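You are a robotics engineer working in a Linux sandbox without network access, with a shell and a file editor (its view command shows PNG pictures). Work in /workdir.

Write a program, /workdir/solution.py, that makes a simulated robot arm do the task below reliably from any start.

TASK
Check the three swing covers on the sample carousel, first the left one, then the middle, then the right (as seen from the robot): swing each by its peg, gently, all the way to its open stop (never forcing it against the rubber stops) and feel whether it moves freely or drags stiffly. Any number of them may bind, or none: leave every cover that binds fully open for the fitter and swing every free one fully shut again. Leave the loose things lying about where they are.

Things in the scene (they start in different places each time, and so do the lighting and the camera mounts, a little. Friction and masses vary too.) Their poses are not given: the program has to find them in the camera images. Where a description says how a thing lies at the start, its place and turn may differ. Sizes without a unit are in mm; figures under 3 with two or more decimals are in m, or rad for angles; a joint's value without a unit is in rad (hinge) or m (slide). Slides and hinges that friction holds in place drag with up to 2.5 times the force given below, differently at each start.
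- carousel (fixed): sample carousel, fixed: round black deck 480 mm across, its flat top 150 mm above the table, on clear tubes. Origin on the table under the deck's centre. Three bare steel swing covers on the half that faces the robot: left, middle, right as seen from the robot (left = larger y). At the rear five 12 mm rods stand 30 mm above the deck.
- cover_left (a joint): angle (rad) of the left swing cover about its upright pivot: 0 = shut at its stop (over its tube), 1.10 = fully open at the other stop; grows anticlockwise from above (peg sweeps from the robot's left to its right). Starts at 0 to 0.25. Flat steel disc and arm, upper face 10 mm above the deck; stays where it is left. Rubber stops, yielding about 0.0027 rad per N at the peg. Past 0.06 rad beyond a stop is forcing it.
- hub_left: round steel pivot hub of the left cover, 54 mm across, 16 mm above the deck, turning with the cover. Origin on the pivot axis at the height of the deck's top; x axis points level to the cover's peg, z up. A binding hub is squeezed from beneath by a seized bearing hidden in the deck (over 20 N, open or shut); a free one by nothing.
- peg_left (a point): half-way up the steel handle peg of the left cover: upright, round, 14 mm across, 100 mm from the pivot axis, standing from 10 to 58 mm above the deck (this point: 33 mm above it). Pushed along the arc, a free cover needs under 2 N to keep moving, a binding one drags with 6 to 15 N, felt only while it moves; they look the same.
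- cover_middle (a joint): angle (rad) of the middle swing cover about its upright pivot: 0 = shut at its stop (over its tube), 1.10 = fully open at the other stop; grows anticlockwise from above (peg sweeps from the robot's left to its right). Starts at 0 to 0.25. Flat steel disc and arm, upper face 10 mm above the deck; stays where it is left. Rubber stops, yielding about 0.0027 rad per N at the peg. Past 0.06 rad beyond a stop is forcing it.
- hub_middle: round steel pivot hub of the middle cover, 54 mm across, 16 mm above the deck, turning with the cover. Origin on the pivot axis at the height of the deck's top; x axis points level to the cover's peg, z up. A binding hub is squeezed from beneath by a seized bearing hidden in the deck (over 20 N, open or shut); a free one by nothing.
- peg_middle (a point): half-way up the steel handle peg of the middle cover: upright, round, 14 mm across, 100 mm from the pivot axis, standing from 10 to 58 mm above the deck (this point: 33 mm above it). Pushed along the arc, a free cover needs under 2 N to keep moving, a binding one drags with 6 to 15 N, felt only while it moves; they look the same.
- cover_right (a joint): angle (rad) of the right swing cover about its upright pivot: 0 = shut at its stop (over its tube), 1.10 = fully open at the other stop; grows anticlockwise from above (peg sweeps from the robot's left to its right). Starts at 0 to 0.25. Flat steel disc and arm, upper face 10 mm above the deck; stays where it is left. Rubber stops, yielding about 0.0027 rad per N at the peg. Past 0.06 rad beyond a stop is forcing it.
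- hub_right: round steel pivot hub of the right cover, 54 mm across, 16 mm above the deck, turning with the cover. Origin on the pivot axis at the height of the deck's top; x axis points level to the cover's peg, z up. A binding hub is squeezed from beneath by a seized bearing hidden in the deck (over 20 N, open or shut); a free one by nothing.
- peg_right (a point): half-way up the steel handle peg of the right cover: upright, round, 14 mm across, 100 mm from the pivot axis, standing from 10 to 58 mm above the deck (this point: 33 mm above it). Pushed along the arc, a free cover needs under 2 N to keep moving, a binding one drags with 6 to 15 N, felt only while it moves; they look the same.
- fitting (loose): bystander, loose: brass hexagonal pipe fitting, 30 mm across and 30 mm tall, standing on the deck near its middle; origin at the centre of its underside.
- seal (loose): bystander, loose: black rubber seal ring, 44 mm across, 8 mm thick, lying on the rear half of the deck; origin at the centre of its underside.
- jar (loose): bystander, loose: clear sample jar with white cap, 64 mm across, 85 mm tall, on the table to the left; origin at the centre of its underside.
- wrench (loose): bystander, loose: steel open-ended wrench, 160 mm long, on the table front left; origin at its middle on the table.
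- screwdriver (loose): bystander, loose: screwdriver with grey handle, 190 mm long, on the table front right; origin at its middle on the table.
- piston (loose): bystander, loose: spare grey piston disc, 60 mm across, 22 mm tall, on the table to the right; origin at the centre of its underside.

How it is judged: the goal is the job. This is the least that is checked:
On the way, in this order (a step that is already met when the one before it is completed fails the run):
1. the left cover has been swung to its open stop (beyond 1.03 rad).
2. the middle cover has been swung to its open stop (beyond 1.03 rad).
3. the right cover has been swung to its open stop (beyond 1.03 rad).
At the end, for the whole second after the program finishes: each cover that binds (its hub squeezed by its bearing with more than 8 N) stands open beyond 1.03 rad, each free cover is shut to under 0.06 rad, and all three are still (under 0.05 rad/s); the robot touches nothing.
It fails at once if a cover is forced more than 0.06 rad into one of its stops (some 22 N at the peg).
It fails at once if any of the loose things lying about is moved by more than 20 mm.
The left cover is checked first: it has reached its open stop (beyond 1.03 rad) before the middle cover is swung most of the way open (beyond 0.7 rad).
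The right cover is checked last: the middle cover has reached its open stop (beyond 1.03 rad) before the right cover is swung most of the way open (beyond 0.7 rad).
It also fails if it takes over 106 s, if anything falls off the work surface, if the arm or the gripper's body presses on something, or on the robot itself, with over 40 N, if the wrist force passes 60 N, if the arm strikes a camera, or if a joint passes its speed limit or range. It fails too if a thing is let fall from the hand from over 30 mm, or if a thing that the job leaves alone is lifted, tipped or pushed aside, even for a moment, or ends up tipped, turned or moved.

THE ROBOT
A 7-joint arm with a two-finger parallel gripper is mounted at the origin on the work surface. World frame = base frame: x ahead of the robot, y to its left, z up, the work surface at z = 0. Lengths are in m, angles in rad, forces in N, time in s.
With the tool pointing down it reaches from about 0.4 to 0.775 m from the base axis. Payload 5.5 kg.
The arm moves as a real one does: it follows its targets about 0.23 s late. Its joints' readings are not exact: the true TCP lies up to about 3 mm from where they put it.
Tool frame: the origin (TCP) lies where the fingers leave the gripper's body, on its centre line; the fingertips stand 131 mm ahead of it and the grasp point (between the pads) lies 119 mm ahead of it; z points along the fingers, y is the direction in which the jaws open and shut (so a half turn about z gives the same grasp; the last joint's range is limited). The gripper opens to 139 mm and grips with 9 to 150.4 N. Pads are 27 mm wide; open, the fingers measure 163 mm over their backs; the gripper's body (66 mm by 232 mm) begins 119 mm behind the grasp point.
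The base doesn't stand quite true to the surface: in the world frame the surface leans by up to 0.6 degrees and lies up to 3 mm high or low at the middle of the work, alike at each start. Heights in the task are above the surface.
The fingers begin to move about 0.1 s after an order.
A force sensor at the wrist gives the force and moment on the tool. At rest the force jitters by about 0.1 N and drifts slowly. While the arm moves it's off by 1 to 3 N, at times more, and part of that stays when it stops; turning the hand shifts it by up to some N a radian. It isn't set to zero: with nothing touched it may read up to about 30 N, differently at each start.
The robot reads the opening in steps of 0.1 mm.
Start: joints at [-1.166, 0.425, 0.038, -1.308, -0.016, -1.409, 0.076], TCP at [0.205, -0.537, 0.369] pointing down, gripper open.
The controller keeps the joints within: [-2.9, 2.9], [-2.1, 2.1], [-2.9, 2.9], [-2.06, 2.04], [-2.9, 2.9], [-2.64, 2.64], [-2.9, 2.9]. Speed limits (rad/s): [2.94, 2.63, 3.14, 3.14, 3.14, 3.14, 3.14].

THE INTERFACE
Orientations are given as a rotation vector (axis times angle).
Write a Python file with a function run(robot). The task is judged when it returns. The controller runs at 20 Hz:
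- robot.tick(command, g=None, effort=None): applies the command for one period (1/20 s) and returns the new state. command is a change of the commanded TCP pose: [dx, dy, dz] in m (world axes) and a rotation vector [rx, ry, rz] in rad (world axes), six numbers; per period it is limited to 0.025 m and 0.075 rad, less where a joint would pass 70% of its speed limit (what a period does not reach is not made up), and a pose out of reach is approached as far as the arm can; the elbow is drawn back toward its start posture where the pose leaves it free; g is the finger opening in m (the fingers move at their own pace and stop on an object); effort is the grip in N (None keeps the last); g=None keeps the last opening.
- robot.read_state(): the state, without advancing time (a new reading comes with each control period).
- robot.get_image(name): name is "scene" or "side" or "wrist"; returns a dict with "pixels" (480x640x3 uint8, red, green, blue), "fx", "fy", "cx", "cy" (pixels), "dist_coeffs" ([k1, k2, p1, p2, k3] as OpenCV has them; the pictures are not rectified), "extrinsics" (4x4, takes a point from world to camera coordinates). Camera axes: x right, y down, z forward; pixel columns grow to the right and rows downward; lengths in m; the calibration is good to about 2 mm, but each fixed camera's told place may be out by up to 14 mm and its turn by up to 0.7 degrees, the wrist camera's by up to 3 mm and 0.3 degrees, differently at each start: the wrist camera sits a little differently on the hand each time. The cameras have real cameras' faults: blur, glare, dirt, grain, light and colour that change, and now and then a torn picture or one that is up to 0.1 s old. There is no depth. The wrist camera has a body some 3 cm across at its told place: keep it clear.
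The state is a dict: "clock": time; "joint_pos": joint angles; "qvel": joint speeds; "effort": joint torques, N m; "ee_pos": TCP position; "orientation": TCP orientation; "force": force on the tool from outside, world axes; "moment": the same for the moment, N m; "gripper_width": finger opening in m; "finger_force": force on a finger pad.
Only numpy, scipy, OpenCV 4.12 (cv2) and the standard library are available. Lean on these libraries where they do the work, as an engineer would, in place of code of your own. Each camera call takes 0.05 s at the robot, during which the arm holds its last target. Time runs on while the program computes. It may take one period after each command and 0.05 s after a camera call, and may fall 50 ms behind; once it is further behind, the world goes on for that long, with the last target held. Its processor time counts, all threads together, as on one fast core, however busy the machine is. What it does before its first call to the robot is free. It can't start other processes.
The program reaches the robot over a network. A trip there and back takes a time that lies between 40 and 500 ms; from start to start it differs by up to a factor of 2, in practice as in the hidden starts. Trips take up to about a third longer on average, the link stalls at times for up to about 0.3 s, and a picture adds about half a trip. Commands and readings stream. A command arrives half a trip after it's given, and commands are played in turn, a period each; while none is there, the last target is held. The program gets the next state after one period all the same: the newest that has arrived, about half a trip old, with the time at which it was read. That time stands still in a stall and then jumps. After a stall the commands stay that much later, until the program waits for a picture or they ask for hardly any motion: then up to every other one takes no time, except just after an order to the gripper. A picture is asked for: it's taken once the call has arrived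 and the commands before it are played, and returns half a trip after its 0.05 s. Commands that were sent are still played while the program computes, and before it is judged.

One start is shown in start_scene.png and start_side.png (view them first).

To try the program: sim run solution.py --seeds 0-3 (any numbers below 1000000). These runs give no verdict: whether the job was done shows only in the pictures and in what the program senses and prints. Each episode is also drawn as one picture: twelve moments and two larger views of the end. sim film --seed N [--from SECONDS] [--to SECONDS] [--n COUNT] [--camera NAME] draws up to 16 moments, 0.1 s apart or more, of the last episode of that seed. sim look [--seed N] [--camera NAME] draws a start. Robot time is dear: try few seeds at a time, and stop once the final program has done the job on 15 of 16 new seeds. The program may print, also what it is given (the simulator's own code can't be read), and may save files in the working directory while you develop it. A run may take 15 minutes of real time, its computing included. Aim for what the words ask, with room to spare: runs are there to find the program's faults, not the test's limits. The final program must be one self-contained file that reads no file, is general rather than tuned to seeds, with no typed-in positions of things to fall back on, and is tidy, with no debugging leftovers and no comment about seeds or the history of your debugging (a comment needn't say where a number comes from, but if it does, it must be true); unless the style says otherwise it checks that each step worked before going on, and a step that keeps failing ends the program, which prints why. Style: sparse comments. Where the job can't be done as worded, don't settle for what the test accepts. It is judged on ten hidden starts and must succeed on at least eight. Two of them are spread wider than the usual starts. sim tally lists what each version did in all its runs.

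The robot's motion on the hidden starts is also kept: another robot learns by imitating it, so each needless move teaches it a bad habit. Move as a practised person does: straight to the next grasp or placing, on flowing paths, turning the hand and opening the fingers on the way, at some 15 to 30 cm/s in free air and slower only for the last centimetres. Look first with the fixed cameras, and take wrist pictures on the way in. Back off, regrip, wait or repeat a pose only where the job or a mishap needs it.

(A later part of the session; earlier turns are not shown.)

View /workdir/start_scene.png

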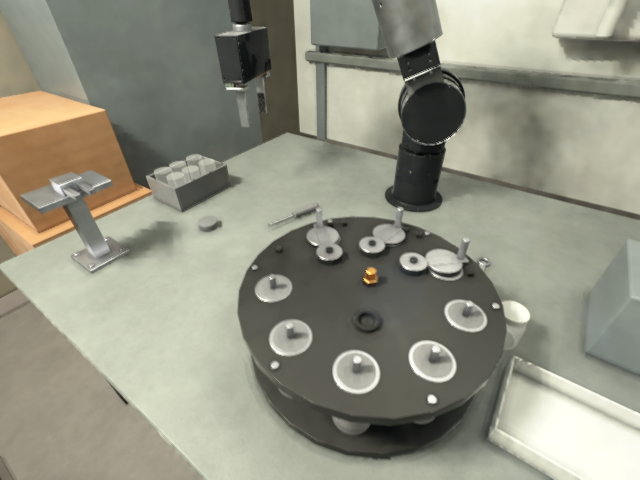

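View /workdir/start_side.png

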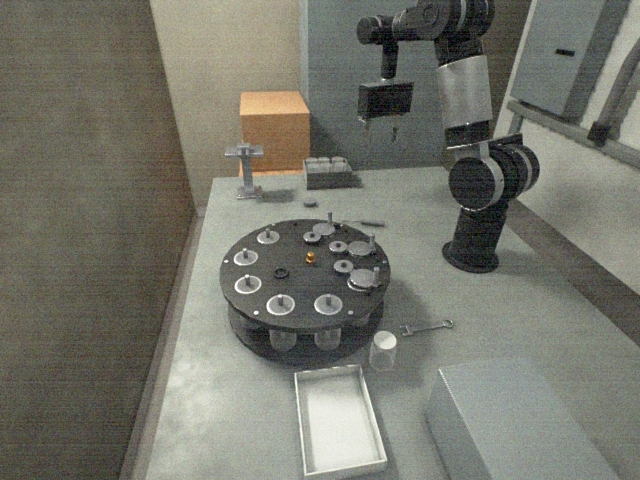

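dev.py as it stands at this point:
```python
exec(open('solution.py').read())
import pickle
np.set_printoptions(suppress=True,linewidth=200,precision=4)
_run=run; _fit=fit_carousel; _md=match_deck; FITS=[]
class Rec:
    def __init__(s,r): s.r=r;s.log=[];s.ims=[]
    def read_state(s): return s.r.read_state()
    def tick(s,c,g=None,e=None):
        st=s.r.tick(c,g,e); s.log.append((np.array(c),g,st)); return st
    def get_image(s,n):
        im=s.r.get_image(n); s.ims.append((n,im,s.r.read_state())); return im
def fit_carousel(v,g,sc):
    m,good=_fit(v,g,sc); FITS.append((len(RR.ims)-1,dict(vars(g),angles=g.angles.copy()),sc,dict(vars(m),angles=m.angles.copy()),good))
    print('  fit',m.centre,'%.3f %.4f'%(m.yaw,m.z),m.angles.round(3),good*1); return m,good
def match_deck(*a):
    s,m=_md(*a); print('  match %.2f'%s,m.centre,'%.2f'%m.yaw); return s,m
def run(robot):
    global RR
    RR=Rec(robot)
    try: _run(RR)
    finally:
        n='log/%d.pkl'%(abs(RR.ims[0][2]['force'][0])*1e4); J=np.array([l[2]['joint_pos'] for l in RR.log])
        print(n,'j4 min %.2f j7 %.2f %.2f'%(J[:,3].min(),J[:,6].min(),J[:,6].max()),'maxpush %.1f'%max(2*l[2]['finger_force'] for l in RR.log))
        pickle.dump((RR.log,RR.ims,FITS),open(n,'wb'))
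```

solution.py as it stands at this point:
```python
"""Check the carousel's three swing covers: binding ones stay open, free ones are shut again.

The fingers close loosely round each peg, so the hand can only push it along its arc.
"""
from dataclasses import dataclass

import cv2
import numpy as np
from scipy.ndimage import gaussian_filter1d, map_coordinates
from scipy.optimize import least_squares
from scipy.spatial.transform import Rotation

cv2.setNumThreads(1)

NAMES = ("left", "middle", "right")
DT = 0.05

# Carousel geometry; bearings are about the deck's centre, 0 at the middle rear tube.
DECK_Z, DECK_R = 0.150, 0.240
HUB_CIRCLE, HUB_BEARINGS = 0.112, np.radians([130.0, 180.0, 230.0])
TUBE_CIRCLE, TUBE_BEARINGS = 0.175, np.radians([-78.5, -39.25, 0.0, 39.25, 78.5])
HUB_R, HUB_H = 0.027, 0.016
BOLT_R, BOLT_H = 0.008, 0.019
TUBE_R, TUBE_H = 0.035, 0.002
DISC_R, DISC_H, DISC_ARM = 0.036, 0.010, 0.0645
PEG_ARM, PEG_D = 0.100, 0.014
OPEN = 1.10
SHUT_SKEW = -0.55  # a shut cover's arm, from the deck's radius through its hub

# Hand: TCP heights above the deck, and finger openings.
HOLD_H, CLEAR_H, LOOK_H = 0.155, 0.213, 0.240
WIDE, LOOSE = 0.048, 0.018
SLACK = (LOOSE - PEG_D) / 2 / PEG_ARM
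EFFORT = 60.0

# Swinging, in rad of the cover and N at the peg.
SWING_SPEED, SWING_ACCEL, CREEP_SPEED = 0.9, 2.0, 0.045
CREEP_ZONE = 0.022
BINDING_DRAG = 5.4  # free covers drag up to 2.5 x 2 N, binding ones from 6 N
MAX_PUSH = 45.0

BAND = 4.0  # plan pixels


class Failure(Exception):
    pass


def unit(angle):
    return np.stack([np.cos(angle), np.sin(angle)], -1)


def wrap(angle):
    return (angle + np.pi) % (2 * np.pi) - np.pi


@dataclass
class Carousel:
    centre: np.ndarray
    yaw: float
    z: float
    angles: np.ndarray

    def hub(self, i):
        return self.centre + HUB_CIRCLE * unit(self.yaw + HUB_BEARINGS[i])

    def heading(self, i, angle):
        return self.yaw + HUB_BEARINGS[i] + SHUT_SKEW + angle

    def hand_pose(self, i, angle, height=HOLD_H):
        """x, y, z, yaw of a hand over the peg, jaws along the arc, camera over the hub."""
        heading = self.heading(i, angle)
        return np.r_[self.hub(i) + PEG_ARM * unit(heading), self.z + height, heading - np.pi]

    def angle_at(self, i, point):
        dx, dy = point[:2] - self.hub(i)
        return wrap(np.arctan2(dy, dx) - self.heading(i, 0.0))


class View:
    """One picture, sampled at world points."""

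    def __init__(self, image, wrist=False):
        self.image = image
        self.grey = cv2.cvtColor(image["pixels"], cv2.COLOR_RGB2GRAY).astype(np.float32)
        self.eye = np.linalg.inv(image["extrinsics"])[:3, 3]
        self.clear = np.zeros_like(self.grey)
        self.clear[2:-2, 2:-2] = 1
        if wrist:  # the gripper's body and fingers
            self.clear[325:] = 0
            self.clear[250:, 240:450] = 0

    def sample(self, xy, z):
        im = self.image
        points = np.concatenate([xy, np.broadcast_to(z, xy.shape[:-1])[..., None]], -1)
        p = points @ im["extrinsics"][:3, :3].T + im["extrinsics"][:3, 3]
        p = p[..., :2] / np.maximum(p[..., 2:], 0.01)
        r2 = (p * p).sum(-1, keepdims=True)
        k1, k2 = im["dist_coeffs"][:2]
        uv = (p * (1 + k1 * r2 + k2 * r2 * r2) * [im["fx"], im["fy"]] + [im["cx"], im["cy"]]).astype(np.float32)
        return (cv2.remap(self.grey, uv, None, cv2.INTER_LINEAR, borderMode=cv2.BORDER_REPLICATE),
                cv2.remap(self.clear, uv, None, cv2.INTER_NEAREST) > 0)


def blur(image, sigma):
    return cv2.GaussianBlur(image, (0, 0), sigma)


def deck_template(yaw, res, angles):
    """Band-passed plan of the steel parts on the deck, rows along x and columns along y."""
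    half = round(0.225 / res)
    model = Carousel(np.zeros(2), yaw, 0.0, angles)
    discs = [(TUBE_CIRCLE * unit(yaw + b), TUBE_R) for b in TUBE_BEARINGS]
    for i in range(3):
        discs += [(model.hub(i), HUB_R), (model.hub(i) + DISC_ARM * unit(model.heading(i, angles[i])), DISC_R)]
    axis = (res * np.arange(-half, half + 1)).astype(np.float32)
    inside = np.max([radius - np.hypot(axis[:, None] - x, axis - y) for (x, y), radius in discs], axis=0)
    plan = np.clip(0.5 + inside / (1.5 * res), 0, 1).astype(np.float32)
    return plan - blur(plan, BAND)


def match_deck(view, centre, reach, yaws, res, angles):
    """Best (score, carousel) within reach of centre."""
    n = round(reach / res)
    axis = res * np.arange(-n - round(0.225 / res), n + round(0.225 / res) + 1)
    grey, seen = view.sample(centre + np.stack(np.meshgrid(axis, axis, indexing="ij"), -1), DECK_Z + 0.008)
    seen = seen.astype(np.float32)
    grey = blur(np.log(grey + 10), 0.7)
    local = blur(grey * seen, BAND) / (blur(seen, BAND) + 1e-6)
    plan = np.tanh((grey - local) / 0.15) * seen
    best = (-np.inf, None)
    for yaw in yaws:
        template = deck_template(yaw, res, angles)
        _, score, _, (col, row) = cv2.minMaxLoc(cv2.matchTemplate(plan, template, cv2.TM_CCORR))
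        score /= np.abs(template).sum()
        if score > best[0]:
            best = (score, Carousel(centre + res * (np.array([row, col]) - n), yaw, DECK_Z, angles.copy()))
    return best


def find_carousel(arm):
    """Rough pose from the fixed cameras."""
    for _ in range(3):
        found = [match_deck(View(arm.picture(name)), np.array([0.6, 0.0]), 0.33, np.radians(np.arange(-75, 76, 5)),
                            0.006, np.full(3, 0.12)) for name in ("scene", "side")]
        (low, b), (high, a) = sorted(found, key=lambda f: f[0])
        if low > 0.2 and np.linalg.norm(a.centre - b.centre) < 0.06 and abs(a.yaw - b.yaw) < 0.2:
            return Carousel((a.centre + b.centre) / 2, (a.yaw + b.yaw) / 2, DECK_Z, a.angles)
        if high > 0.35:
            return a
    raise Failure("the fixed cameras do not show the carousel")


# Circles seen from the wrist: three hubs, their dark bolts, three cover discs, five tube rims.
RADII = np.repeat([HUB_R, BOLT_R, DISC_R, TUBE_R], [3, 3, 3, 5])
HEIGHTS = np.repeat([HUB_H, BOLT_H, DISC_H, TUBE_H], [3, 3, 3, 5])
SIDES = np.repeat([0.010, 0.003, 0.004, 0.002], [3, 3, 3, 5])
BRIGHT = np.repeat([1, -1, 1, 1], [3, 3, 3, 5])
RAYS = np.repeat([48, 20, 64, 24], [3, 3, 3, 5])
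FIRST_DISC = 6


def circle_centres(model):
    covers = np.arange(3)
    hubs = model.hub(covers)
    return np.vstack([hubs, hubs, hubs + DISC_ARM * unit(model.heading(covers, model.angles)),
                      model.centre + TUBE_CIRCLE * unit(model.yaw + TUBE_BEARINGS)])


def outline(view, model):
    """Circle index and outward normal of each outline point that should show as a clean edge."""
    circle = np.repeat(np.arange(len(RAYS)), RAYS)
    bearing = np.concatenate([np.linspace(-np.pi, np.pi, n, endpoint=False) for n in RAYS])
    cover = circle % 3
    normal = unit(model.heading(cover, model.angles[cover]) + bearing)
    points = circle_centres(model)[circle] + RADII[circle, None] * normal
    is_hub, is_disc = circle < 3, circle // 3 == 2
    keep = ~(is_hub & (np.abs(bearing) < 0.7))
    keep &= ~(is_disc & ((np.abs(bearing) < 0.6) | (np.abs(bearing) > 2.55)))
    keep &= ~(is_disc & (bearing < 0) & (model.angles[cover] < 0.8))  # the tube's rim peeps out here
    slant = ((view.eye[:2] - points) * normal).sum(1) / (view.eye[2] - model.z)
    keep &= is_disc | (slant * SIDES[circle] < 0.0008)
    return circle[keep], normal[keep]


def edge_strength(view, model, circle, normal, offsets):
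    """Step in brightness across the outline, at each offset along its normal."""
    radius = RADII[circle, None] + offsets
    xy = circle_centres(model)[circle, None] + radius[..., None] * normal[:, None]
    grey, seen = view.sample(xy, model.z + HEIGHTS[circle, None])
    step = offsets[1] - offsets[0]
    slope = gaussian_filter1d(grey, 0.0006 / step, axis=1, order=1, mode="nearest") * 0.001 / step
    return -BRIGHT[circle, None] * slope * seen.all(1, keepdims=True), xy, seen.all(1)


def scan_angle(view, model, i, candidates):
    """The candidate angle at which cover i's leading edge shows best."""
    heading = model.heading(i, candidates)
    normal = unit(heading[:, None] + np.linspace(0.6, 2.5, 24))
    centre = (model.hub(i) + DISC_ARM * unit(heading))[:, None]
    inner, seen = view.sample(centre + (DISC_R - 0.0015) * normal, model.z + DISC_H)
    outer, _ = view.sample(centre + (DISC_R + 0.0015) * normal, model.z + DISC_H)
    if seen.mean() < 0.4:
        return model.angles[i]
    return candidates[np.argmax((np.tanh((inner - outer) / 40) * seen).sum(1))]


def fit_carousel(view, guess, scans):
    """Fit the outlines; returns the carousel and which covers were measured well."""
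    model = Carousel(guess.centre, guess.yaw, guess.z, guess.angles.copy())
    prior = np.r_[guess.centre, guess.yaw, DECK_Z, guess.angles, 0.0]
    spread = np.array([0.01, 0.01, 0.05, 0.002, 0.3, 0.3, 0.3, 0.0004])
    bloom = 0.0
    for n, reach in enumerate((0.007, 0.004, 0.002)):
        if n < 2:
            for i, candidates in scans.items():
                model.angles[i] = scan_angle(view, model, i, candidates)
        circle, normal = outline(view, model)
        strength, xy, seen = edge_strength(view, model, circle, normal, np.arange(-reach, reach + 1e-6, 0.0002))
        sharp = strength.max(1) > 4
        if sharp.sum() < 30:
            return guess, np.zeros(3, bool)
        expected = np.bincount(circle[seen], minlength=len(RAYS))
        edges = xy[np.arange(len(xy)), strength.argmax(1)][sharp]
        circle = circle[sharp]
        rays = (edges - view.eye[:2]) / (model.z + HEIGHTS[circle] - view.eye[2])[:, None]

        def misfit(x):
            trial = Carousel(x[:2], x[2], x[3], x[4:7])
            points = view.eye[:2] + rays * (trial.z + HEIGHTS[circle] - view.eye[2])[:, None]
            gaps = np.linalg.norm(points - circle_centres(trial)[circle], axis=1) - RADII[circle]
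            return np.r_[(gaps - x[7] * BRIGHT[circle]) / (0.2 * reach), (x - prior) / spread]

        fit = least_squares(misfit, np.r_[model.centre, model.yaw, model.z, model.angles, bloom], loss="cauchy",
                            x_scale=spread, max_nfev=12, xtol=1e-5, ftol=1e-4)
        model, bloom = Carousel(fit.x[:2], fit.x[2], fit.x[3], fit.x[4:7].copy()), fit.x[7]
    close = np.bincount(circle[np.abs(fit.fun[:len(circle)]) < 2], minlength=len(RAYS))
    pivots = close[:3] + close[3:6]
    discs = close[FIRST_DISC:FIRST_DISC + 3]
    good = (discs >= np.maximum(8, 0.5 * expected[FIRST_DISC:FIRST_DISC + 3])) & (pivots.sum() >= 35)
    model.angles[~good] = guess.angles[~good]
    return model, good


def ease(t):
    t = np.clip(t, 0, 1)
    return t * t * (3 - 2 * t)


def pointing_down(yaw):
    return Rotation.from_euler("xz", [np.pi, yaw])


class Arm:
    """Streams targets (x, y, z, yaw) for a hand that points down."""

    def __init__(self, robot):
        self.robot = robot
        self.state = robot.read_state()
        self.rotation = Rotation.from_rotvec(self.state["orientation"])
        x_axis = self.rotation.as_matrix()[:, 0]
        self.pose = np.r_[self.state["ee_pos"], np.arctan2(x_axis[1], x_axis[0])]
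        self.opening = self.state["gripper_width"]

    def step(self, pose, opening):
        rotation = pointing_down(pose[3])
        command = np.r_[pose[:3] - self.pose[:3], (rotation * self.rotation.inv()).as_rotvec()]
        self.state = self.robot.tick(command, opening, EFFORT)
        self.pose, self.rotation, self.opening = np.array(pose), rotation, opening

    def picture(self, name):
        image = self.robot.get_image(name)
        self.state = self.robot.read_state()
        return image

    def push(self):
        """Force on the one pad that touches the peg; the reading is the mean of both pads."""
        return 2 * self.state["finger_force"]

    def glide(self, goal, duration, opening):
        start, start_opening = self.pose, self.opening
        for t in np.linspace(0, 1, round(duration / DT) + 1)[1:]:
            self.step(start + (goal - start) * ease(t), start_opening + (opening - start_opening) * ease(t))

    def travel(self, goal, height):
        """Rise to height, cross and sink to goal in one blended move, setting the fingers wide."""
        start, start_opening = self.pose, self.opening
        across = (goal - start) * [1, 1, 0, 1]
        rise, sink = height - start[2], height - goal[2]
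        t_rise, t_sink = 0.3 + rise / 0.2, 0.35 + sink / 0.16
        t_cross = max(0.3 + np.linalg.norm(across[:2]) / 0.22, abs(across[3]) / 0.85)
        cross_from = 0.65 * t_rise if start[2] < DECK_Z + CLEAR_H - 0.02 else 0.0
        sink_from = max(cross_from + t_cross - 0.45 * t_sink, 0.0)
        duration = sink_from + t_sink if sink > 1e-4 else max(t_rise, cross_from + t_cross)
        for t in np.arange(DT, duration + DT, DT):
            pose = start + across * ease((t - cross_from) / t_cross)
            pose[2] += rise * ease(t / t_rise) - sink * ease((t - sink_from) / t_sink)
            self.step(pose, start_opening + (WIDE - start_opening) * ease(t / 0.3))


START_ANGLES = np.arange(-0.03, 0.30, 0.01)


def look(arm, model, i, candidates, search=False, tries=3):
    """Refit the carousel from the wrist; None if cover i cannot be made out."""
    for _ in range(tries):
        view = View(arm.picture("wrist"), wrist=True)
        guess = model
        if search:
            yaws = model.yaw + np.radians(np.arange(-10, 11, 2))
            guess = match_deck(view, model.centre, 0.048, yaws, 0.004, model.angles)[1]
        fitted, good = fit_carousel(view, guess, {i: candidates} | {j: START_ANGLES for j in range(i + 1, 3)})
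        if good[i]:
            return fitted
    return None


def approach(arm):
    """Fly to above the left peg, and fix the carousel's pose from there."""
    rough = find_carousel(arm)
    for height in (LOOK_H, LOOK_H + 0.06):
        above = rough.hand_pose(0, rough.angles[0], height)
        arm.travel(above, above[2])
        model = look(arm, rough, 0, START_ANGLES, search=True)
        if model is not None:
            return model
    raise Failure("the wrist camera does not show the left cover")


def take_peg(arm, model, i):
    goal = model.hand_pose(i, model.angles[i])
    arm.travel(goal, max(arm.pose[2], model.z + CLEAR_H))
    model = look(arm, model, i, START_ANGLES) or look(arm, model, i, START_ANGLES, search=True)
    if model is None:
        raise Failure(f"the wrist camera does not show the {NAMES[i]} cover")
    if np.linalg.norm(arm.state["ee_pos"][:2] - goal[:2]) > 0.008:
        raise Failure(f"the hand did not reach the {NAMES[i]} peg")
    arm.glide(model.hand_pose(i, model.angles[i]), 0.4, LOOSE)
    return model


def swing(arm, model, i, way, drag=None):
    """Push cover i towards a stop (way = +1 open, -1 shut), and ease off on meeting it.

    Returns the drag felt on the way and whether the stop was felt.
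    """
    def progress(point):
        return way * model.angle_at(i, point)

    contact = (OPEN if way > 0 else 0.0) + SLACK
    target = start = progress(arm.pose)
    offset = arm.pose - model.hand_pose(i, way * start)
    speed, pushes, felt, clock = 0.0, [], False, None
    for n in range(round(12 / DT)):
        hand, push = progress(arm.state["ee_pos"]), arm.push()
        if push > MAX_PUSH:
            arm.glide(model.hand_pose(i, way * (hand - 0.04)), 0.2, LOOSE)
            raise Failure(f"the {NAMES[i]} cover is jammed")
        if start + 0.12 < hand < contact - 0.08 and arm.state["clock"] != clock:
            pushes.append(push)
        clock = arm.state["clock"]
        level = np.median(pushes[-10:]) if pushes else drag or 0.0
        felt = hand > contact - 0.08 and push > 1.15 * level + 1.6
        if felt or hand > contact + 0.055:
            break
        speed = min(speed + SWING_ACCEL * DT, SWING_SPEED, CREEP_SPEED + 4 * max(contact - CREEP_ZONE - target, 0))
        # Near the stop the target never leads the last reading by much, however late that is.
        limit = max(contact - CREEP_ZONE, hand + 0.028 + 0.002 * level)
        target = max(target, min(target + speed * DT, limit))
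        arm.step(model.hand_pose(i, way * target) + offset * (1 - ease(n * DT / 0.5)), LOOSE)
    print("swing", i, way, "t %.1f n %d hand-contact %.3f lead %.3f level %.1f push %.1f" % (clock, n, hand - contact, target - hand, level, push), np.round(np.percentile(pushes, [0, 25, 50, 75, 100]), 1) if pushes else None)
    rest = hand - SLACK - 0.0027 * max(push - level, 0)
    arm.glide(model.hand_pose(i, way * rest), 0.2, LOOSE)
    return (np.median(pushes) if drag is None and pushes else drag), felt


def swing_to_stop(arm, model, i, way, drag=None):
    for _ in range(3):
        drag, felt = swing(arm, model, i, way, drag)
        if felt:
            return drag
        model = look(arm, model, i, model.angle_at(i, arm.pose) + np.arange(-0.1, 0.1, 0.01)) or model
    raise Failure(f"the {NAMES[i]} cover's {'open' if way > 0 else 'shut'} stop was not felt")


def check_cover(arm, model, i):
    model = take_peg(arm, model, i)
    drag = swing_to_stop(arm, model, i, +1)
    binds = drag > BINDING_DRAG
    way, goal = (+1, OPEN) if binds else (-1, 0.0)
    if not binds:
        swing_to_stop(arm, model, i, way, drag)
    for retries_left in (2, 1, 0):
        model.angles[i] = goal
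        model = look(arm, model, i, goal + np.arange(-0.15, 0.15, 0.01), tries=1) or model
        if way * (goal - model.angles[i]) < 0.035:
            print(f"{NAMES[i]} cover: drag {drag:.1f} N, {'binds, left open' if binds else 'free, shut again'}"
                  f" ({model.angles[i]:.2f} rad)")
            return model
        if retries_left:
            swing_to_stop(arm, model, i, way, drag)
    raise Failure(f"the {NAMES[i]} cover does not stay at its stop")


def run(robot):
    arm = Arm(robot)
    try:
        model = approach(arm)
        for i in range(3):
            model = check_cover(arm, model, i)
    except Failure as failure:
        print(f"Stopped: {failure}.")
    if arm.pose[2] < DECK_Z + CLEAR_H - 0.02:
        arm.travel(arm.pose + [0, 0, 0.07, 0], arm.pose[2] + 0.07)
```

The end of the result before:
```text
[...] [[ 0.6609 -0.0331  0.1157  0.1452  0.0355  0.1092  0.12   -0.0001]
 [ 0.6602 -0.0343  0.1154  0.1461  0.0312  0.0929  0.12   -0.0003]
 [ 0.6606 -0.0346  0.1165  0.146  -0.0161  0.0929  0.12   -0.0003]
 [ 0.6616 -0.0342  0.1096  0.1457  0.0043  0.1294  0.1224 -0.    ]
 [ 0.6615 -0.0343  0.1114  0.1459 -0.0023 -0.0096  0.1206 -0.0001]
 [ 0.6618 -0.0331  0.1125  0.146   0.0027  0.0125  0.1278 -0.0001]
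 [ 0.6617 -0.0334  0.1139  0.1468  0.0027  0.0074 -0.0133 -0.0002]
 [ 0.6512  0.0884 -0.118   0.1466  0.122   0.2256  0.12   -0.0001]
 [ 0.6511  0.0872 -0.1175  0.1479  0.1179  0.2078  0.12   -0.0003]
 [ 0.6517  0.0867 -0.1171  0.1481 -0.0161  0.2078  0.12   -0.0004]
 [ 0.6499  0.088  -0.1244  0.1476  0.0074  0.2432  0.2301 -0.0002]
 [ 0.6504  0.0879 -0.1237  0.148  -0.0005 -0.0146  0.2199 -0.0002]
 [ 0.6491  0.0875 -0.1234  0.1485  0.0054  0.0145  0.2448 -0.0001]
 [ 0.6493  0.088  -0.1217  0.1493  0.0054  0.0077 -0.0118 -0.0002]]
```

```bash
cd /workdir; python3 - <<'E'
s=open('solution.py').read()
def rep(a,b):
    global s
    assert a in s,a
    s=s.replace(a,b)
rep("0.112, np.radians([130.0, 180.0, 230.0])","0.1117, np.radians([130.15, 180.0, 229.85])")
rep("0.175, np.radians([-78.5, -39.25, 0.0, 39.25, 78.5])","0.176, np.radians(39.13 * np.arange(-2, 3))")
rep("0.008, 0.019","0.008, 0.020"); rep("0.0645","0.065")
rep("DECK_Z, DECK_R = 0.150, 0.240","DECK_Z = 0.150")
rep("BINDING_DRAG = 5.4  # free covers drag up to 2.5 x 2 N, binding ones from 6 N","BINDING_DRAG = 2.25  # as measured at the pad, free covers take under 2 N and binding ones about 3 N or more")
rep("0.155, 0.213, 0.240","0.157, 0.213, 0.240")
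rep("self.z + height","DECK_Z + height"); rep("max(arm.pose[2], model.z + CLEAR_H)","max(arm.pose[2], DECK_Z + CLEAR_H)")
rep("\nBAND = 4.0  # plan pixels\n","\nBAND = 4.0  # scale, in plan pixels, above which brightness is ignored\nSTART_ANGLES = np.arange(-0.03, 0.30, 0.01)\n")
rep("START_ANGLES = np.arange(-0.03, 0.30, 0.01)\n\n\ndef look","def look")
rep("""    if np.linalg.norm(arm.state["ee_pos"][:2] - goal[:2]) > 0.008:
""","""    if not arm.arrived():
""")
rep('''    def glide(self''','''    def arrived(self):
        """Whether the hand is over its target; waits a little if it is not."""
        for _ in range(20):
            if np.linalg.norm(self.state["ee_pos"][:2] - self.pose[:2]) < 0.008:
                return True
            self.step(self.pose, self.opening)
        return False

    def glide(self''')
rep("""    goal = model.hand_pose(i, model.angles[i])
    arm.travel(goal, max""","""    arm.travel(model.hand_pose(i, model.angles[i]), max""")
rep("""        cross_from = 0.65 * t_rise if start[2] < DECK_Z + CLEAR_H - 0.02 else 0.0
""","""        cross_from = 0.65 * t_rise if self.among_pegs() else 0.0
""")
rep("    if arm.pose[2] < DECK_Z + CLEAR_H - 0.02:","    if arm.among_pegs():")
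rep('''    def arrived(self''','''    def among_pegs(self):
        return self.pose[2] < DECK_Z + HOLD_H + 0.02

    def arrived(self''')
import re
s=re.sub(r'    print\("swing".*\n','',s)
rep("0.0027 * max","STOP_YIELD * max"); rep("OPEN = 1.10\n","OPEN = 1.10\nSTOP_YIELD = 0.0027  # rad per N at the peg\n")
rep("""f"{NAMES[i]} cover: drag {drag:.1f} N, {'binds, left open' if binds else 'free, shut again'}"
                  f" ({model.angles[i]:.2f} rad)")""","""f"{NAMES[i]} cover: drag {drag:.1f} N, {'binds, left open' if binds else 'free, shut again'}")""")
rep("""        model = look(arm, model, i, goal + np.arange(-0.15, 0.15, 0.01), tries=1) or model
""","""        # If the picture is unclear, the stop just felt is proof enough.
        model = look(arm, model, i, goal + np.arange(-0.15, 0.15, 0.01), tries=1) or model
""")
open('solution.py','w').write(s)
E
sim run dev.py --seeds 11-13
cat > prof.py <<'E'
import sys,pickle,glob,os,numpy as np,cv2
fn=max(glob.glob('log/*.pkl'),key=os.path.getmtime);log,ims,F=pickle.load(open(fn,'rb'))
S=[l[2] for l in log];t=np.array([s['clock'] for s in S]);k=np.r_[True,np.diff(t)>0];t=t[k];S=[s for s,j in zip(S,k) if j]
P=np.array([s['ee_pos'] for s in S]);v=np.linalg.norm(np.gradient(P,t,axis=0),axis=1)
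im=np.full((600,1700,3),255,'u1')
for x in range(int(t[-1])+1): cv2.line(im,(int(x/t[-1]*1700),0),(int(x/t[-1]*1700),600),(225,)*3)
for y in range(0,600,150): cv2.line(im,(0,590-y),(1700,590-y),(200,)*3)
for y,c in ((v*1500,(0,0,0)),((P[:,2]-.2)*2500,(255,0,0)),(np.array([s['finger_force']*30 for s in S]),(0,0,255)),(np.array([s['gripper_width']*3000 for s in S]),(0,160,0))):
    cv2.polylines(im,[np.c_[t/t[-1]*1700,590-y].astype('i4')],False,c,1,cv2.LINE_AA)
cv2.imwrite('t.png',im)
E
python3 prof.py
```

View /workdir/t.png

```text
seed 11: ran (37.26 s)
  peaks (forces smoothed over 0.04 s; joint_speed as a share of its limit): {'wrist_N': 10.22, 'joint_speed': 0.54}
  printed:
      match 0.48 [ 0.636 -0.096] -0.17
      match 0.57 [ 0.654 -0.096] -0.17
      match 0.30 [ 0.637 -0.084] -0.17
      fit [ 0.6386 -0.0858] -0.185 0.1455 [0.138 0.129 0.12 ] [1 1 0]
      fit [ 0.6384 -0.087 ] -0.185 0.1468 [0.134 0.119 0.12 ] [1 1 0]
      fit [ 0.6392 -0.0869] -0.184 0.1468 [-0.018  0.119  0.12 ] [1 0 0]
    left cover: drag 1.3 N, free, shut again
      fit [ 0.6387 -0.0895] -0.190 0.1465 [0.005 0.124 0.092] [1 1 1]
      fit [ 0.6388 -0.0889] -0.188 0.1467 [ 0.001 -0.008  0.092] [1 1 0]
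    middle cover: drag 0.8 N, free, shut again
      fit [ 0.6408 -0.0914] -0.188 0.1471 [0.001 0.011 0.088] [0 1 1]
      fit [ 0.6403 -0.0909] -0.187 0.1477 [ 0.001  0.01  -0.014] [0 1 1]
    right cover: drag 1.4 N, free, shut again
    log/80469.pkl j4 min -1.81 j7 -1.64 1.91 maxpush 6.4
seed 12: ran (26.68 s)
  peaks (forces smoothed over 0.04 s; joint_speed as a share of its limit): {'wrist_N': 8.55, 'joint_speed': 0.52}
  printed:
      match 0.53 [0.654 0.138] 0.17
      match 0.34 [0.654 0.126] 0.17
      match 0.30 [0.65  0.136] 0.17
      fit [0.6495 0.1366] 0.141 0.1479 [0.241 0.224 0.12 ] [1 1 0]
      fit [0.6493 0.1353] 0.142 0.1493 [0.23  0.206 0.12 ] [1 1 0]
      fit [0.65   0.1351] 0.138 0.1483 [1.11  0.221 0.12 ] [1 1 0]
    left cover: drag 3.2 N, binds, left open
      fit [0.6509 0.1363] 0.140 0.1494 [1.109 0.23  0.217] [1 1 1]
      fit [0.6508 0.136 ] 0.141 0.1492 [ 1.112 -0.015  0.217] [1 1 0]
    middle cover: drag 0.8 N, free, shut again
      fit [0.6517 0.1372] 0.137 0.1501 [1.135 0.01  0.227] [1 1 1]
      fit [0.6509 0.1377] 0.136 0.1517 [1.135 0.01  1.118] [0 0 1]
    right cover: drag 3.5 N, binds, left open
    log/41263.pkl j4 min -1.81 j7 -1.59 1.82 maxpush 7.9
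seed 13: ran (25.46 s, 0.05 s of it while the program computed)
  peaks (forces smoothed over 0.04 s; joint_speed as a share of its limit): {'wrist_N': 9.94, 'joint_speed': 0.35}
  printed:
      match 0.57 [0.642 0.   ] -0.17
      match 0.55 [ 0.648 -0.006] -0.17
      match 0.31 [ 0.649 -0.007] -0.17
      fit [ 0.6525 -0.0051] -0.177 0.1481 [0.192 0.232 0.12 ] [1 1 0]
      fit [ 0.6524 -0.006 ] -0.176 0.1493 [0.181 0.224 0.12 ] [1 1 0]
      fit [ 0.6537 -0.0081] -0.181 0.1488 [1.103 0.23  0.12 ] [1 1 0]
    left cover: drag 3.8 N, binds, left open
      fit [ 0.6547 -0.0075] -0.183 0.1499 [1.1   0.239 0.126] [1 1 1]
      fit [ 0.6575 -0.0074] -0.180 0.1507 [1.108 1.108 0.118] [1 1 1]
    middle cover: drag 3.2 N, binds, left open
      fit [ 0.6576 -0.0072] -0.181 0.1505 [1.133 1.113 0.132] [1 1 1]
      fit [ 0.657  -0.0073] -0.181 0.1508 [ 1.12   1.116 -0.016] [1 1 1]
    right cover: drag 0.8 N, free, shut again
    log/25436.pkl j4 min -1.78 j7 -1.48 1.96 maxpush 7.6
seed 11 drawn, picture: /workdir/pics/film_16_11.png
seed 12 drawn, picture: /workdir/pics/film_16_12.png
seed 13 drawn, picture: /workdir/pics/film_16_13.png
3 run
```

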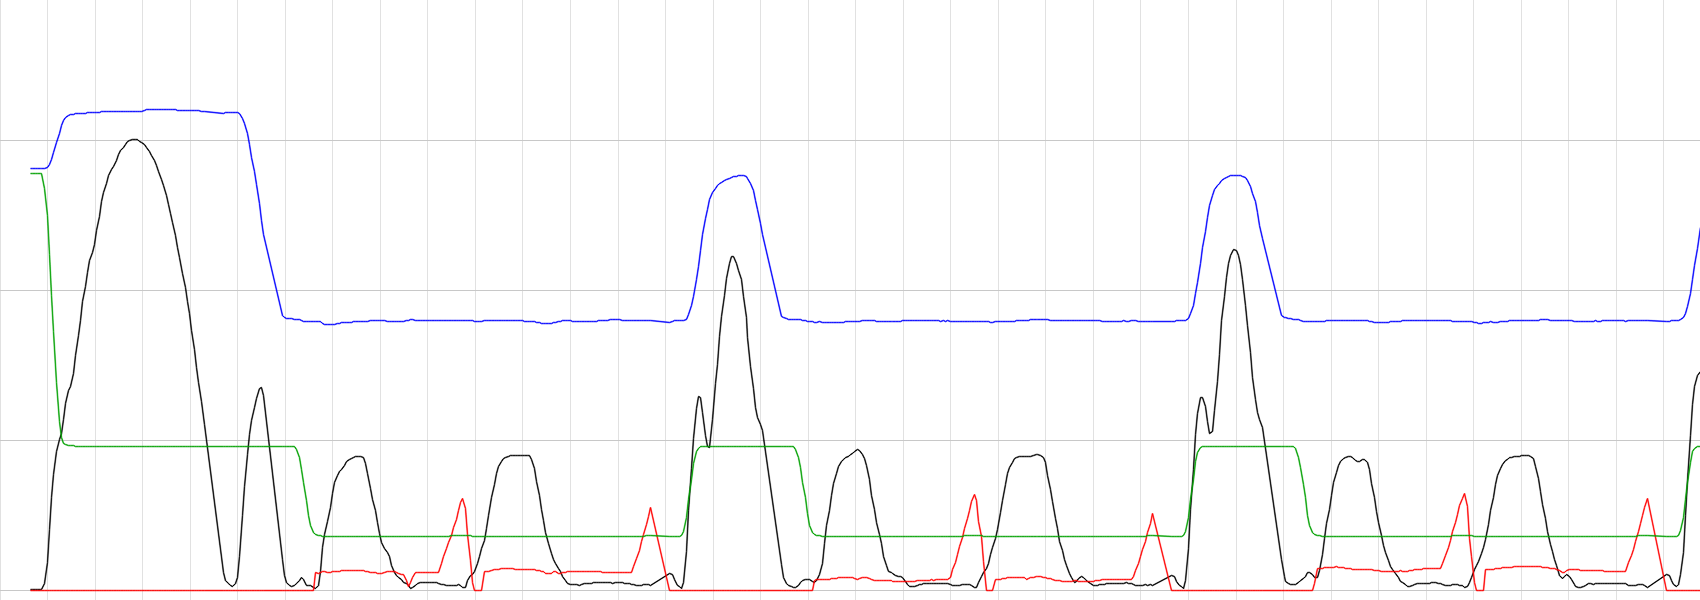

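```bash
cd /workdir; python3 - <<'E'
s=open('solution.py').read()
a=s.index("    speed, pushes, felt, clock"); b=s.index("        if felt or hand")
s=s[:a]+'''    speed, level, pushes, raised, clock = 0.0, drag or 0.0, [], 0, None
    for n in range(round(12 / DT)):
        hand, push = progress(arm.state["ee_pos"]), arm.push()
        if push > MAX_PUSH:
            arm.glide(model.hand_pose(i, way * (hand - 0.04)), 0.2, LOOSE)
            raise Failure(f"the {NAMES[i]} cover is jammed")
        if arm.state["clock"] != clock:
            clock = arm.state["clock"]
            if start + 0.12 < hand < contact - 0.08:
                pushes.append(push)
                level = max(np.median(pushes), np.median(pushes[-10:]))
            raised = raised + 1 if hand > contact - 0.055 and push > 1.15 * level + 1.2 else 0
        felt = raised >= 2
'''+s[b:]
open('solution.py','w').write(s)
E
cat > stress.py <<'E'
import pickle,glob
exec(open('solution.py').read())
rng=np.random.default_rng(0)
def spoil(im,k):
    p=im['pixels'].astype('f4')
    if k==1: p=p*.35+rng.normal(0,5,p.shape)
    if k==2: p=cv2.GaussianBlur(p,(0,0),2)*1.3
    if k==3:
        Y,X=np.mgrid[:480,:640];p=p+130*np.exp(-((X-rng.uniform(250,400))**2+(Y-rng.uniform(80,250))**2)/2/70**2)[...,None]
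    if k==4: r=rng.integers(80,250);p[r:]=np.roll(p[r:],12,1)
    return dict(im,pixels=np.clip(p,0,255).astype('u1'))
E1={k:[] for k in range(5)};E2={k:[] for k in range(5)};E0=[];wrong=[]
for fn in sorted(glob.glob('log/*.pkl')):
    log,ims,FITS=pickle.load(open(fn,'rb')); m=Carousel(**FITS[1][3])
    for j in (0,1):
        wrong.append(match_deck(View(ims[j][1]),m.centre+[0,.4],.3,np.radians(np.arange(-75,76,5)),.006,np.full(3,.12))[0])
    for k in range(5):
        class A:
            def picture(s,n): return spoil(ims[n=='side'][1],k)
        try: r=find_carousel(A()); E0.append((np.linalg.norm(r.centre-m.centre),abs(r.yaw-m.yaw)))
        except Failure: print('nofixed',fn,k)
        for q,(idx,g,sc,mm,good) in enumerate(FITS):
            i=min(sc); mm=Carousel(**mm); g=Carousel(**g)
            class B:
                def picture(s,n): return spoil(ims[idx][1],k)
            if q==0: g=Carousel(mm.centre+rng.uniform(-.03,.03,2),mm.yaw+rng.uniform(-.12,.12),.15,np.full(3,.12))
            r=look(B(),g,i,sc[i],search=q==0,tries=1)
            (E1 if q==0 else E2)[k].append(np.nan if r is None else 1e3*max(np.linalg.norm(r.hand_pose(i,r.angles[i])[:2]-mm.hand_pose(i,mm.angles[i])[:2]),np.linalg.norm(r.hand_pose(i,1.1)[:2]-mm.hand_pose(i,1.1)[:2])))
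print('fixed max err',np.max(E0,0),'wrong',np.max(wrong))
for k in range(5):
    for E in (E1,E2): e=np.array(E[k]);print(k,'none %d/%d'%(np.isnan(e).sum(),len(e)),np.nanpercentile(e,[50,90,100]).round(1))
E
python3 stress.py
```

```text
fixed max err [0.03703722 0.06989212] wrong 0.23738064
0 none 0/13 [0.4 0.5 0.6]
0 none 0/78 [0.4 0.8 0.9]
1 none 0/13 [0.5 0.6 0.9]
1 none 0/78 [0.4 0.8 1. ]
2 none 0/13 [0.5 1.  1.5]
2 none 0/78 [0.5 1.  1.9]
3 none 0/13 [0.5 1.1 1.4]
3 none 0/78 [0.5 0.9 1.9]
4 none 2/13 [14.2 14.7 14.8]
4 none 13/78 [11.4 12.  12.8]
```

```bash
cd /workdir; python3 - <<'E'
s=open('solution.py').read()
a=s.index("def look("); b=s.index("def approach")
s=s[:a]+'''def look(arm, model, i, candidates, tries=4, tolerance=0.005):
    """Refit the carousel from the wrist; None if cover i cannot be made out.

    A picture may be torn, so a fit counts only if it agrees with the model or with another picture.
    """
    def arc_ends(carousel):
        return np.array([carousel.hand_pose(i, angle)[:2] for angle in (0.0, OPEN)])

    scans = {i: candidates, **{j: START_ANGLES for j in range(i + 1, 3)}}
    known = [model]
    for n in range(tries):
        view = View(arm.picture("wrist"), wrist=True)
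        guess = model
        if n > 0 or tolerance > 0.01:
            yaws = model.yaw + np.radians(np.arange(-10, 11, 2))
            guess = match_deck(view, model.centre, 0.048, yaws, 0.004, model.angles)[1]
        fitted, good = fit_carousel(view, guess, scans)
        if good[i]:
            if any(np.linalg.norm(arc_ends(fitted) - arc_ends(k), axis=1).max() < tolerance for k in known):
                return fitted
            known.append(fitted)
    return None


'''+s[b:]
s=s.replace("START_ANGLES, search=True)\n        if model is not","START_ANGLES, tolerance=0.08)\n        if model is not")
s=s.replace("look(arm, model, i, START_ANGLES) or look(arm, model, i, START_ANGLES, search=True)","look(arm, model, i, START_ANGLES, tries=6)")
s=s.replace("high > 0.35","high > 0.3")
open('solution.py','w').write(s)
E
cat solution.py | sed -n '1,50p;215,420p'; sim run solution.py --seeds 100-107
```

```text
"""Check the carousel's three swing covers: binding ones stay open, free ones are shut again.

The fingers close loosely round each peg, so the hand can only push it along its arc.
"""
from dataclasses import dataclass

import cv2
import numpy as np
from scipy.ndimage import gaussian_filter1d, map_coordinates
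from scipy.optimize import least_squares
from scipy.spatial.transform import Rotation

cv2.setNumThreads(1)

NAMES = ("left", "middle", "right")
DT = 0.05

# Carousel geometry; bearings are about the deck's centre, 0 at the middle rear tube.
DECK_Z = 0.150
HUB_CIRCLE, HUB_BEARINGS = 0.1117, np.radians([130.15, 180.0, 229.85])
TUBE_CIRCLE, TUBE_BEARINGS = 0.176, np.radians(39.13 * np.arange(-2, 3))
HUB_R, HUB_H = 0.027, 0.016
BOLT_R, BOLT_H = 0.008, 0.020
TUBE_R, TUBE_H = 0.035, 0.002
DISC_R, DISC_H, DISC_ARM = 0.036, 0.010, 0.065
PEG_ARM, PEG_D = 0.100, 0.014
OPEN = 1.10
STOP_YIELD = 0.0027  # rad per N at the peg
SHUT_SKEW = -0.55  # a shut cover's arm, from the deck's radius through its hub

# Hand: TCP heights above the deck, and finger openings.
HOLD_H, CLEAR_H, LOOK_H = 0.157, 0.213, 0.240
WIDE, LOOSE = 0.048, 0.018
SLACK = (LOOSE - PEG_D) / 2 / PEG_ARM
EFFORT = 60.0

# Swinging, in rad of the cover and N at the peg.
SWING_SPEED, SWING_ACCEL, CREEP_SPEED = 0.9, 2.0, 0.045
CREEP_ZONE = 0.022
BINDING_DRAG = 2.25  # as measured at the pad, free covers take under 2 N and binding ones about 3 N or more
MAX_PUSH = 45.0

BAND = 4.0  # scale, in plan pixels, above which brightness is ignored
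START_ANGLES = np.arange(-0.03, 0.30, 0.01)


class Failure(Exception):
    pass


    bloom = 0.0
    for n, reach in enumerate((0.007, 0.004, 0.002)):
        if n < 2:
            for i, candidates in scans.items():
                model.angles[i] = scan_angle(view, model, i, candidates)
        circle, normal = outline(view, model)
        strength, xy, seen = edge_strength(view, model, circle, normal, np.arange(-reach, reach + 1e-6, 0.0002))
        sharp = strength.max(1) > 4
        if sharp.sum() < 30:
            return guess, np.zeros(3, bool)
        expected = np.bincount(circle[seen], minlength=len(RAYS))
        edges = xy[np.arange(len(xy)), strength.argmax(1)][sharp]
        circle = circle[sharp]
        rays = (edges - view.eye[:2]) / (model.z + HEIGHTS[circle] - view.eye[2])[:, None]

        def misfit(x):
            trial = Carousel(x[:2], x[2], x[3], x[4:7])
            points = view.eye[:2] + rays * (trial.z + HEIGHTS[circle] - view.eye[2])[:, None]
            gaps = np.linalg.norm(points - circle_centres(trial)[circle], axis=1) - RADII[circle]
            return np.r_[(gaps - x[7] * BRIGHT[circle]) / (0.2 * reach), (x - prior) / spread]

        fit = least_squares(misfit, np.r_[model.centre, model.yaw, model.z, model.angles, bloom], loss="cauchy",
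                            x_scale=spread, max_nfev=12, xtol=1e-5, ftol=1e-4)
        model, bloom = Carousel(fit.x[:2], fit.x[2], fit.x[3], fit.x[4:7].copy()), fit.x[7]
    close = np.bincount(circle[np.abs(fit.fun[:len(circle)]) < 2], minlength=len(RAYS))
    pivots = close[:3] + close[3:6]
    discs = close[FIRST_DISC:FIRST_DISC + 3]
    good = (discs >= np.maximum(8, 0.5 * expected[FIRST_DISC:FIRST_DISC + 3])) & (pivots.sum() >= 35)
    model.angles[~good] = guess.angles[~good]
    return model, good


def ease(t):
    t = np.clip(t, 0, 1)
    return t * t * (3 - 2 * t)


def pointing_down(yaw):
    return Rotation.from_euler("xz", [np.pi, yaw])


class Arm:
    """Streams targets (x, y, z, yaw) for a hand that points down."""

    def __init__(self, robot):
        self.robot = robot
        self.state = robot.read_state()
        self.rotation = Rotation.from_rotvec(self.state["orientation"])
        x_axis = self.rotation.as_matrix()[:, 0]
        self.pose = np.r_[self.state["ee_pos"], np.arctan2(x_axis[1], x_axis[0])]
        self.opening = self.state["gripper_width"]

    def step(self, pose, opening):
        rotation = pointing_down(pose[3])
        command = np.r_[pose[:3] - self.pose[:3], (rotation * self.rotation.inv()).as_rotvec()]
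        self.state = self.robot.tick(command, opening, EFFORT)
        self.pose, self.rotation, self.opening = np.array(pose), rotation, opening

    def picture(self, name):
        image = self.robot.get_image(name)
        self.state = self.robot.read_state()
        return image

    def push(self):
        """Force on the one pad that touches the peg; the reading is the mean of both pads."""
        return 2 * self.state["finger_force"]

    def among_pegs(self):
        return self.pose[2] < DECK_Z + HOLD_H + 0.02

    def arrived(self):
        """Whether the hand is over its target; waits a little if it is not."""
        for _ in range(20):
            if np.linalg.norm(self.state["ee_pos"][:2] - self.pose[:2]) < 0.008:
                return True
            self.step(self.pose, self.opening)
        return False

    def glide(self, goal, duration, opening):
        start, start_opening = self.pose, self.opening
        for t in np.linspace(0, 1, round(duration / DT) + 1)[1:]:
            self.step(start + (goal - start) * ease(t), start_opening + (opening - start_opening) * ease(t))

    def travel(self, goal, height):
        """Rise to height, cross and sink to goal in one blended move, setting the fingers wide."""
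        start, start_opening = self.pose, self.opening
        across = (goal - start) * [1, 1, 0, 1]
        rise, sink = height - start[2], height - goal[2]
        t_rise, t_sink = 0.3 + rise / 0.2, 0.35 + sink / 0.16
        t_cross = max(0.3 + np.linalg.norm(across[:2]) / 0.22, abs(across[3]) / 0.85)
        cross_from = 0.65 * t_rise if self.among_pegs() else 0.0
        sink_from = max(cross_from + t_cross - 0.45 * t_sink, 0.0)
        duration = sink_from + t_sink if sink > 1e-4 else max(t_rise, cross_from + t_cross)
        for t in np.arange(DT, duration + DT, DT):
            pose = start + across * ease((t - cross_from) / t_cross)
            pose[2] += rise * ease(t / t_rise) - sink * ease((t - sink_from) / t_sink)
            self.step(pose, start_opening + (WIDE - start_opening) * ease(t / 0.3))


def look(arm, model, i, candidates, tries=4, tolerance=0.005):
    """Refit the carousel from the wrist; None if cover i cannot be made out.

    A picture may be torn, so a fit counts only if it agrees with the model or with another picture.
    """
    def arc_ends(carousel):
        return np.array([carousel.hand_pose(i, angle)[:2] for angle in (0.0, OPEN)])

    scans = {i: candidates, **{j: START_ANGLES for j in range(i + 1, 3)}}
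    known = [model]
    for n in range(tries):
        view = View(arm.picture("wrist"), wrist=True)
        guess = model
        if n > 0 or tolerance > 0.01:
            yaws = model.yaw + np.radians(np.arange(-10, 11, 2))
            guess = match_deck(view, model.centre, 0.048, yaws, 0.004, model.angles)[1]
        fitted, good = fit_carousel(view, guess, scans)
        if good[i]:
            if any(np.linalg.norm(arc_ends(fitted) - arc_ends(k), axis=1).max() < tolerance for k in known):
                return fitted
            known.append(fitted)
    return None


def approach(arm):
    """Fly to above the left peg, and fix the carousel's pose from there."""
    rough = find_carousel(arm)
    for height in (LOOK_H, LOOK_H + 0.06):
        above = rough.hand_pose(0, rough.angles[0], height)
        arm.travel(above, above[2])
        model = look(arm, rough, 0, START_ANGLES, tolerance=0.08)
        if model is not None:
            return model
    raise Failure("the wrist camera does not show the left cover")


def take_peg(arm, model, i):
    arm.travel(model.hand_pose(i, model.angles[i]), max(arm.pose[2], DECK_Z + CLEAR_H))
    model = look(arm, model, i, START_ANGLES, tries=6)
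    if model is None:
        raise Failure(f"the wrist camera does not show the {NAMES[i]} cover")
    if not arm.arrived():
        raise Failure(f"the hand did not reach the {NAMES[i]} peg")
    arm.glide(model.hand_pose(i, model.angles[i]), 0.4, LOOSE)
    return model


def swing(arm, model, i, way, drag=None):
    """Push cover i towards a stop (way = +1 open, -1 shut), and ease off on meeting it.

    Returns the drag felt on the way and whether the stop was felt.
    """
    def progress(point):
        return way * model.angle_at(i, point)

    contact = (OPEN if way > 0 else 0.0) + SLACK
    target = start = progress(arm.pose)
    offset = arm.pose - model.hand_pose(i, way * start)
    speed, level, pushes, raised, clock = 0.0, drag or 0.0, [], 0, None
    for n in range(round(12 / DT)):
        hand, push = progress(arm.state["ee_pos"]), arm.push()
        if push > MAX_PUSH:
            arm.glide(model.hand_pose(i, way * (hand - 0.04)), 0.2, LOOSE)
            raise Failure(f"the {NAMES[i]} cover is jammed")
        if arm.state["clock"] != clock:
            clock = arm.state["clock"]
            if start + 0.12 < hand < contact - 0.08:
                pushes.append(push)
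                level = max(np.median(pushes), np.median(pushes[-10:]))
            raised = raised + 1 if hand > contact - 0.055 and push > 1.15 * level + 1.2 else 0
        felt = raised >= 2
        if felt or hand > contact + 0.055:
            break
        speed = min(speed + SWING_ACCEL * DT, SWING_SPEED, CREEP_SPEED + 4 * max(contact - CREEP_ZONE - target, 0))
        # Near the stop the target never leads the last reading by much, however late that is.
        limit = max(contact - CREEP_ZONE, hand + 0.028 + 0.002 * level)
        target = max(target, min(target + speed * DT, limit))
        arm.step(model.hand_pose(i, way * target) + offset * (1 - ease(n * DT / 0.5)), LOOSE)
    rest = hand - SLACK - STOP_YIELD * max(push - level, 0)
    arm.glide(model.hand_pose(i, way * rest), 0.2, LOOSE)
    return (np.median(pushes) if drag is None and pushes else drag), felt


def swing_to_stop(arm, model, i, way, drag=None):
    for _ in range(3):
        drag, felt = swing(arm, model, i, way, drag)
        if felt:
            return drag
        model = look(arm, model, i, model.angle_at(i, arm.pose) + np.arange(-0.1, 0.1, 0.01)) or model
    raise Failure(f"the {NAMES[i]} cover's {'open' if way > 0 else 'shut'} stop was not felt")


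def check_cover(arm, model, i):
    model = take_peg(arm, model, i)
    drag = swing_to_stop(arm, model, i, +1)
    binds = drag > BINDING_DRAG
    way, goal = (+1, OPEN) if binds else (-1, 0.0)
    if not binds:
        swing_to_stop(arm, model, i, way, drag)
    for retries_left in (2, 1, 0):
        model.angles[i] = goal
        # If the picture is unclear, the stop just felt is proof enough.
        model = look(arm, model, i, goal + np.arange(-0.15, 0.15, 0.01), tries=1) or model
        if way * (goal - model.angles[i]) < 0.035:
            print(f"{NAMES[i]} cover: drag {drag:.1f} N, {'binds, left open' if binds else 'free, shut again'}")
            return model
        if retries_left:
seed 100: ran (32.92 s)
  peaks (forces smoothed over 0.04 s; joint_speed as a share of its limit): {'wrist_N': 10.56, 'joint_speed': 0.52}
  printed:
    left cover: drag 1.6 N, free, shut again
    middle cover: drag 0.9 N, free, shut again
    right cover: drag 3.5 N, binds, left open
seed 101: ran (31.92 s)
  peaks (forces smoothed over 0.04 s; joint_speed as a share of its limit): {'wrist_N': 9.96, 'joint_speed': 0.52}
  printed:
    left cover: drag 1.1 N, free, shut again
    middle cover: drag 1.4 N, free, shut again
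    right cover: drag 3.6 N, binds, left open
seed 102: ran (30.5 s)
  peaks (forces smoothed over 0.04 s; joint_speed as a share of its limit): {'wrist_N': 9.5, 'joint_speed': 0.41}
  printed:
    left cover: drag 1.0 N, free, shut again
    middle cover: drag 3.6 N, binds, left open
    right cover: drag 1.6 N, free, shut again
seed 103: ran (32.12 s)
  peaks (forces smoothed over 0.04 s; joint_speed as a share of its limit): {'wrist_N': 10.28, 'joint_speed': 0.53}
  printed:
    left cover: drag 1.1 N, free, shut again
    middle cover: drag 1.7 N, free, shut again
    right cover: drag 3.7 N, binds, left open
seed 104: ran (28.52 s, 0.05 s of it while the program computed)
  peaks (forces smoothed over 0.04 s; joint_speed as a share of its limit): {'wrist_N': 9.0, 'joint_speed': 0.35}
  printed:
    left cover: drag 3.2 N, binds, left open
    middle cover: drag 4.0 N, binds, left open
    right cover: drag 1.1 N, free, shut again
seed 105: ran (30.46 s, 0.05 s of it while the program computed)
  peaks (forces smoothed over 0.04 s; joint_speed as a share of its limit): {'wrist_N': 10.59, 'joint_speed': 0.55}
  printed:
    left cover: drag 3.3 N, binds, left open
    middle cover: drag 0.8 N, free, shut again
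    right cover: drag 1.0 N, free, shut again
seed 106: ran (29.72 s, 0.05 s of it while the program computed)
  peaks (forces smoothed over 0.04 s; joint_speed as a share of its limit): {'wrist_N': 9.16, 'joint_speed': 0.46}
  printed:
    left cover: drag 1.0 N, free, shut again
    middle cover: drag 3.6 N, binds, left open
    right cover: drag 1.3 N, free, shut again
seed 107: ran (30.02 s)
  peaks (forces smoothed over 0.04 s; joint_speed as a share of its limit): {'wrist_N': 9.5, 'joint_speed': 0.47}
  printed:
    left cover: drag 1.1 N, free, shut again
    middle cover: drag 3.5 N, binds, left open
    right cover: drag 1.0 N, free, shut again
seed 100 drawn, picture: /workdir/pics/film_24_100.png
seed 101 drawn, picture: /workdir/pics/film_24_101.png
seed 102 drawn, picture: /workdir/pics/film_24_102.png
seed 103 drawn, picture: /workdir/pics/film_24_103.png
seed 104 drawn, picture: /workdir/pics/film_24_104.png
seed 105 drawn, picture: /workdir/pics/film_24_105.png
seed 106 drawn, picture: /workdir/pics/film_24_106.png
seed 107 drawn, picture: /workdir/pics/film_24_107.png
8 run
```

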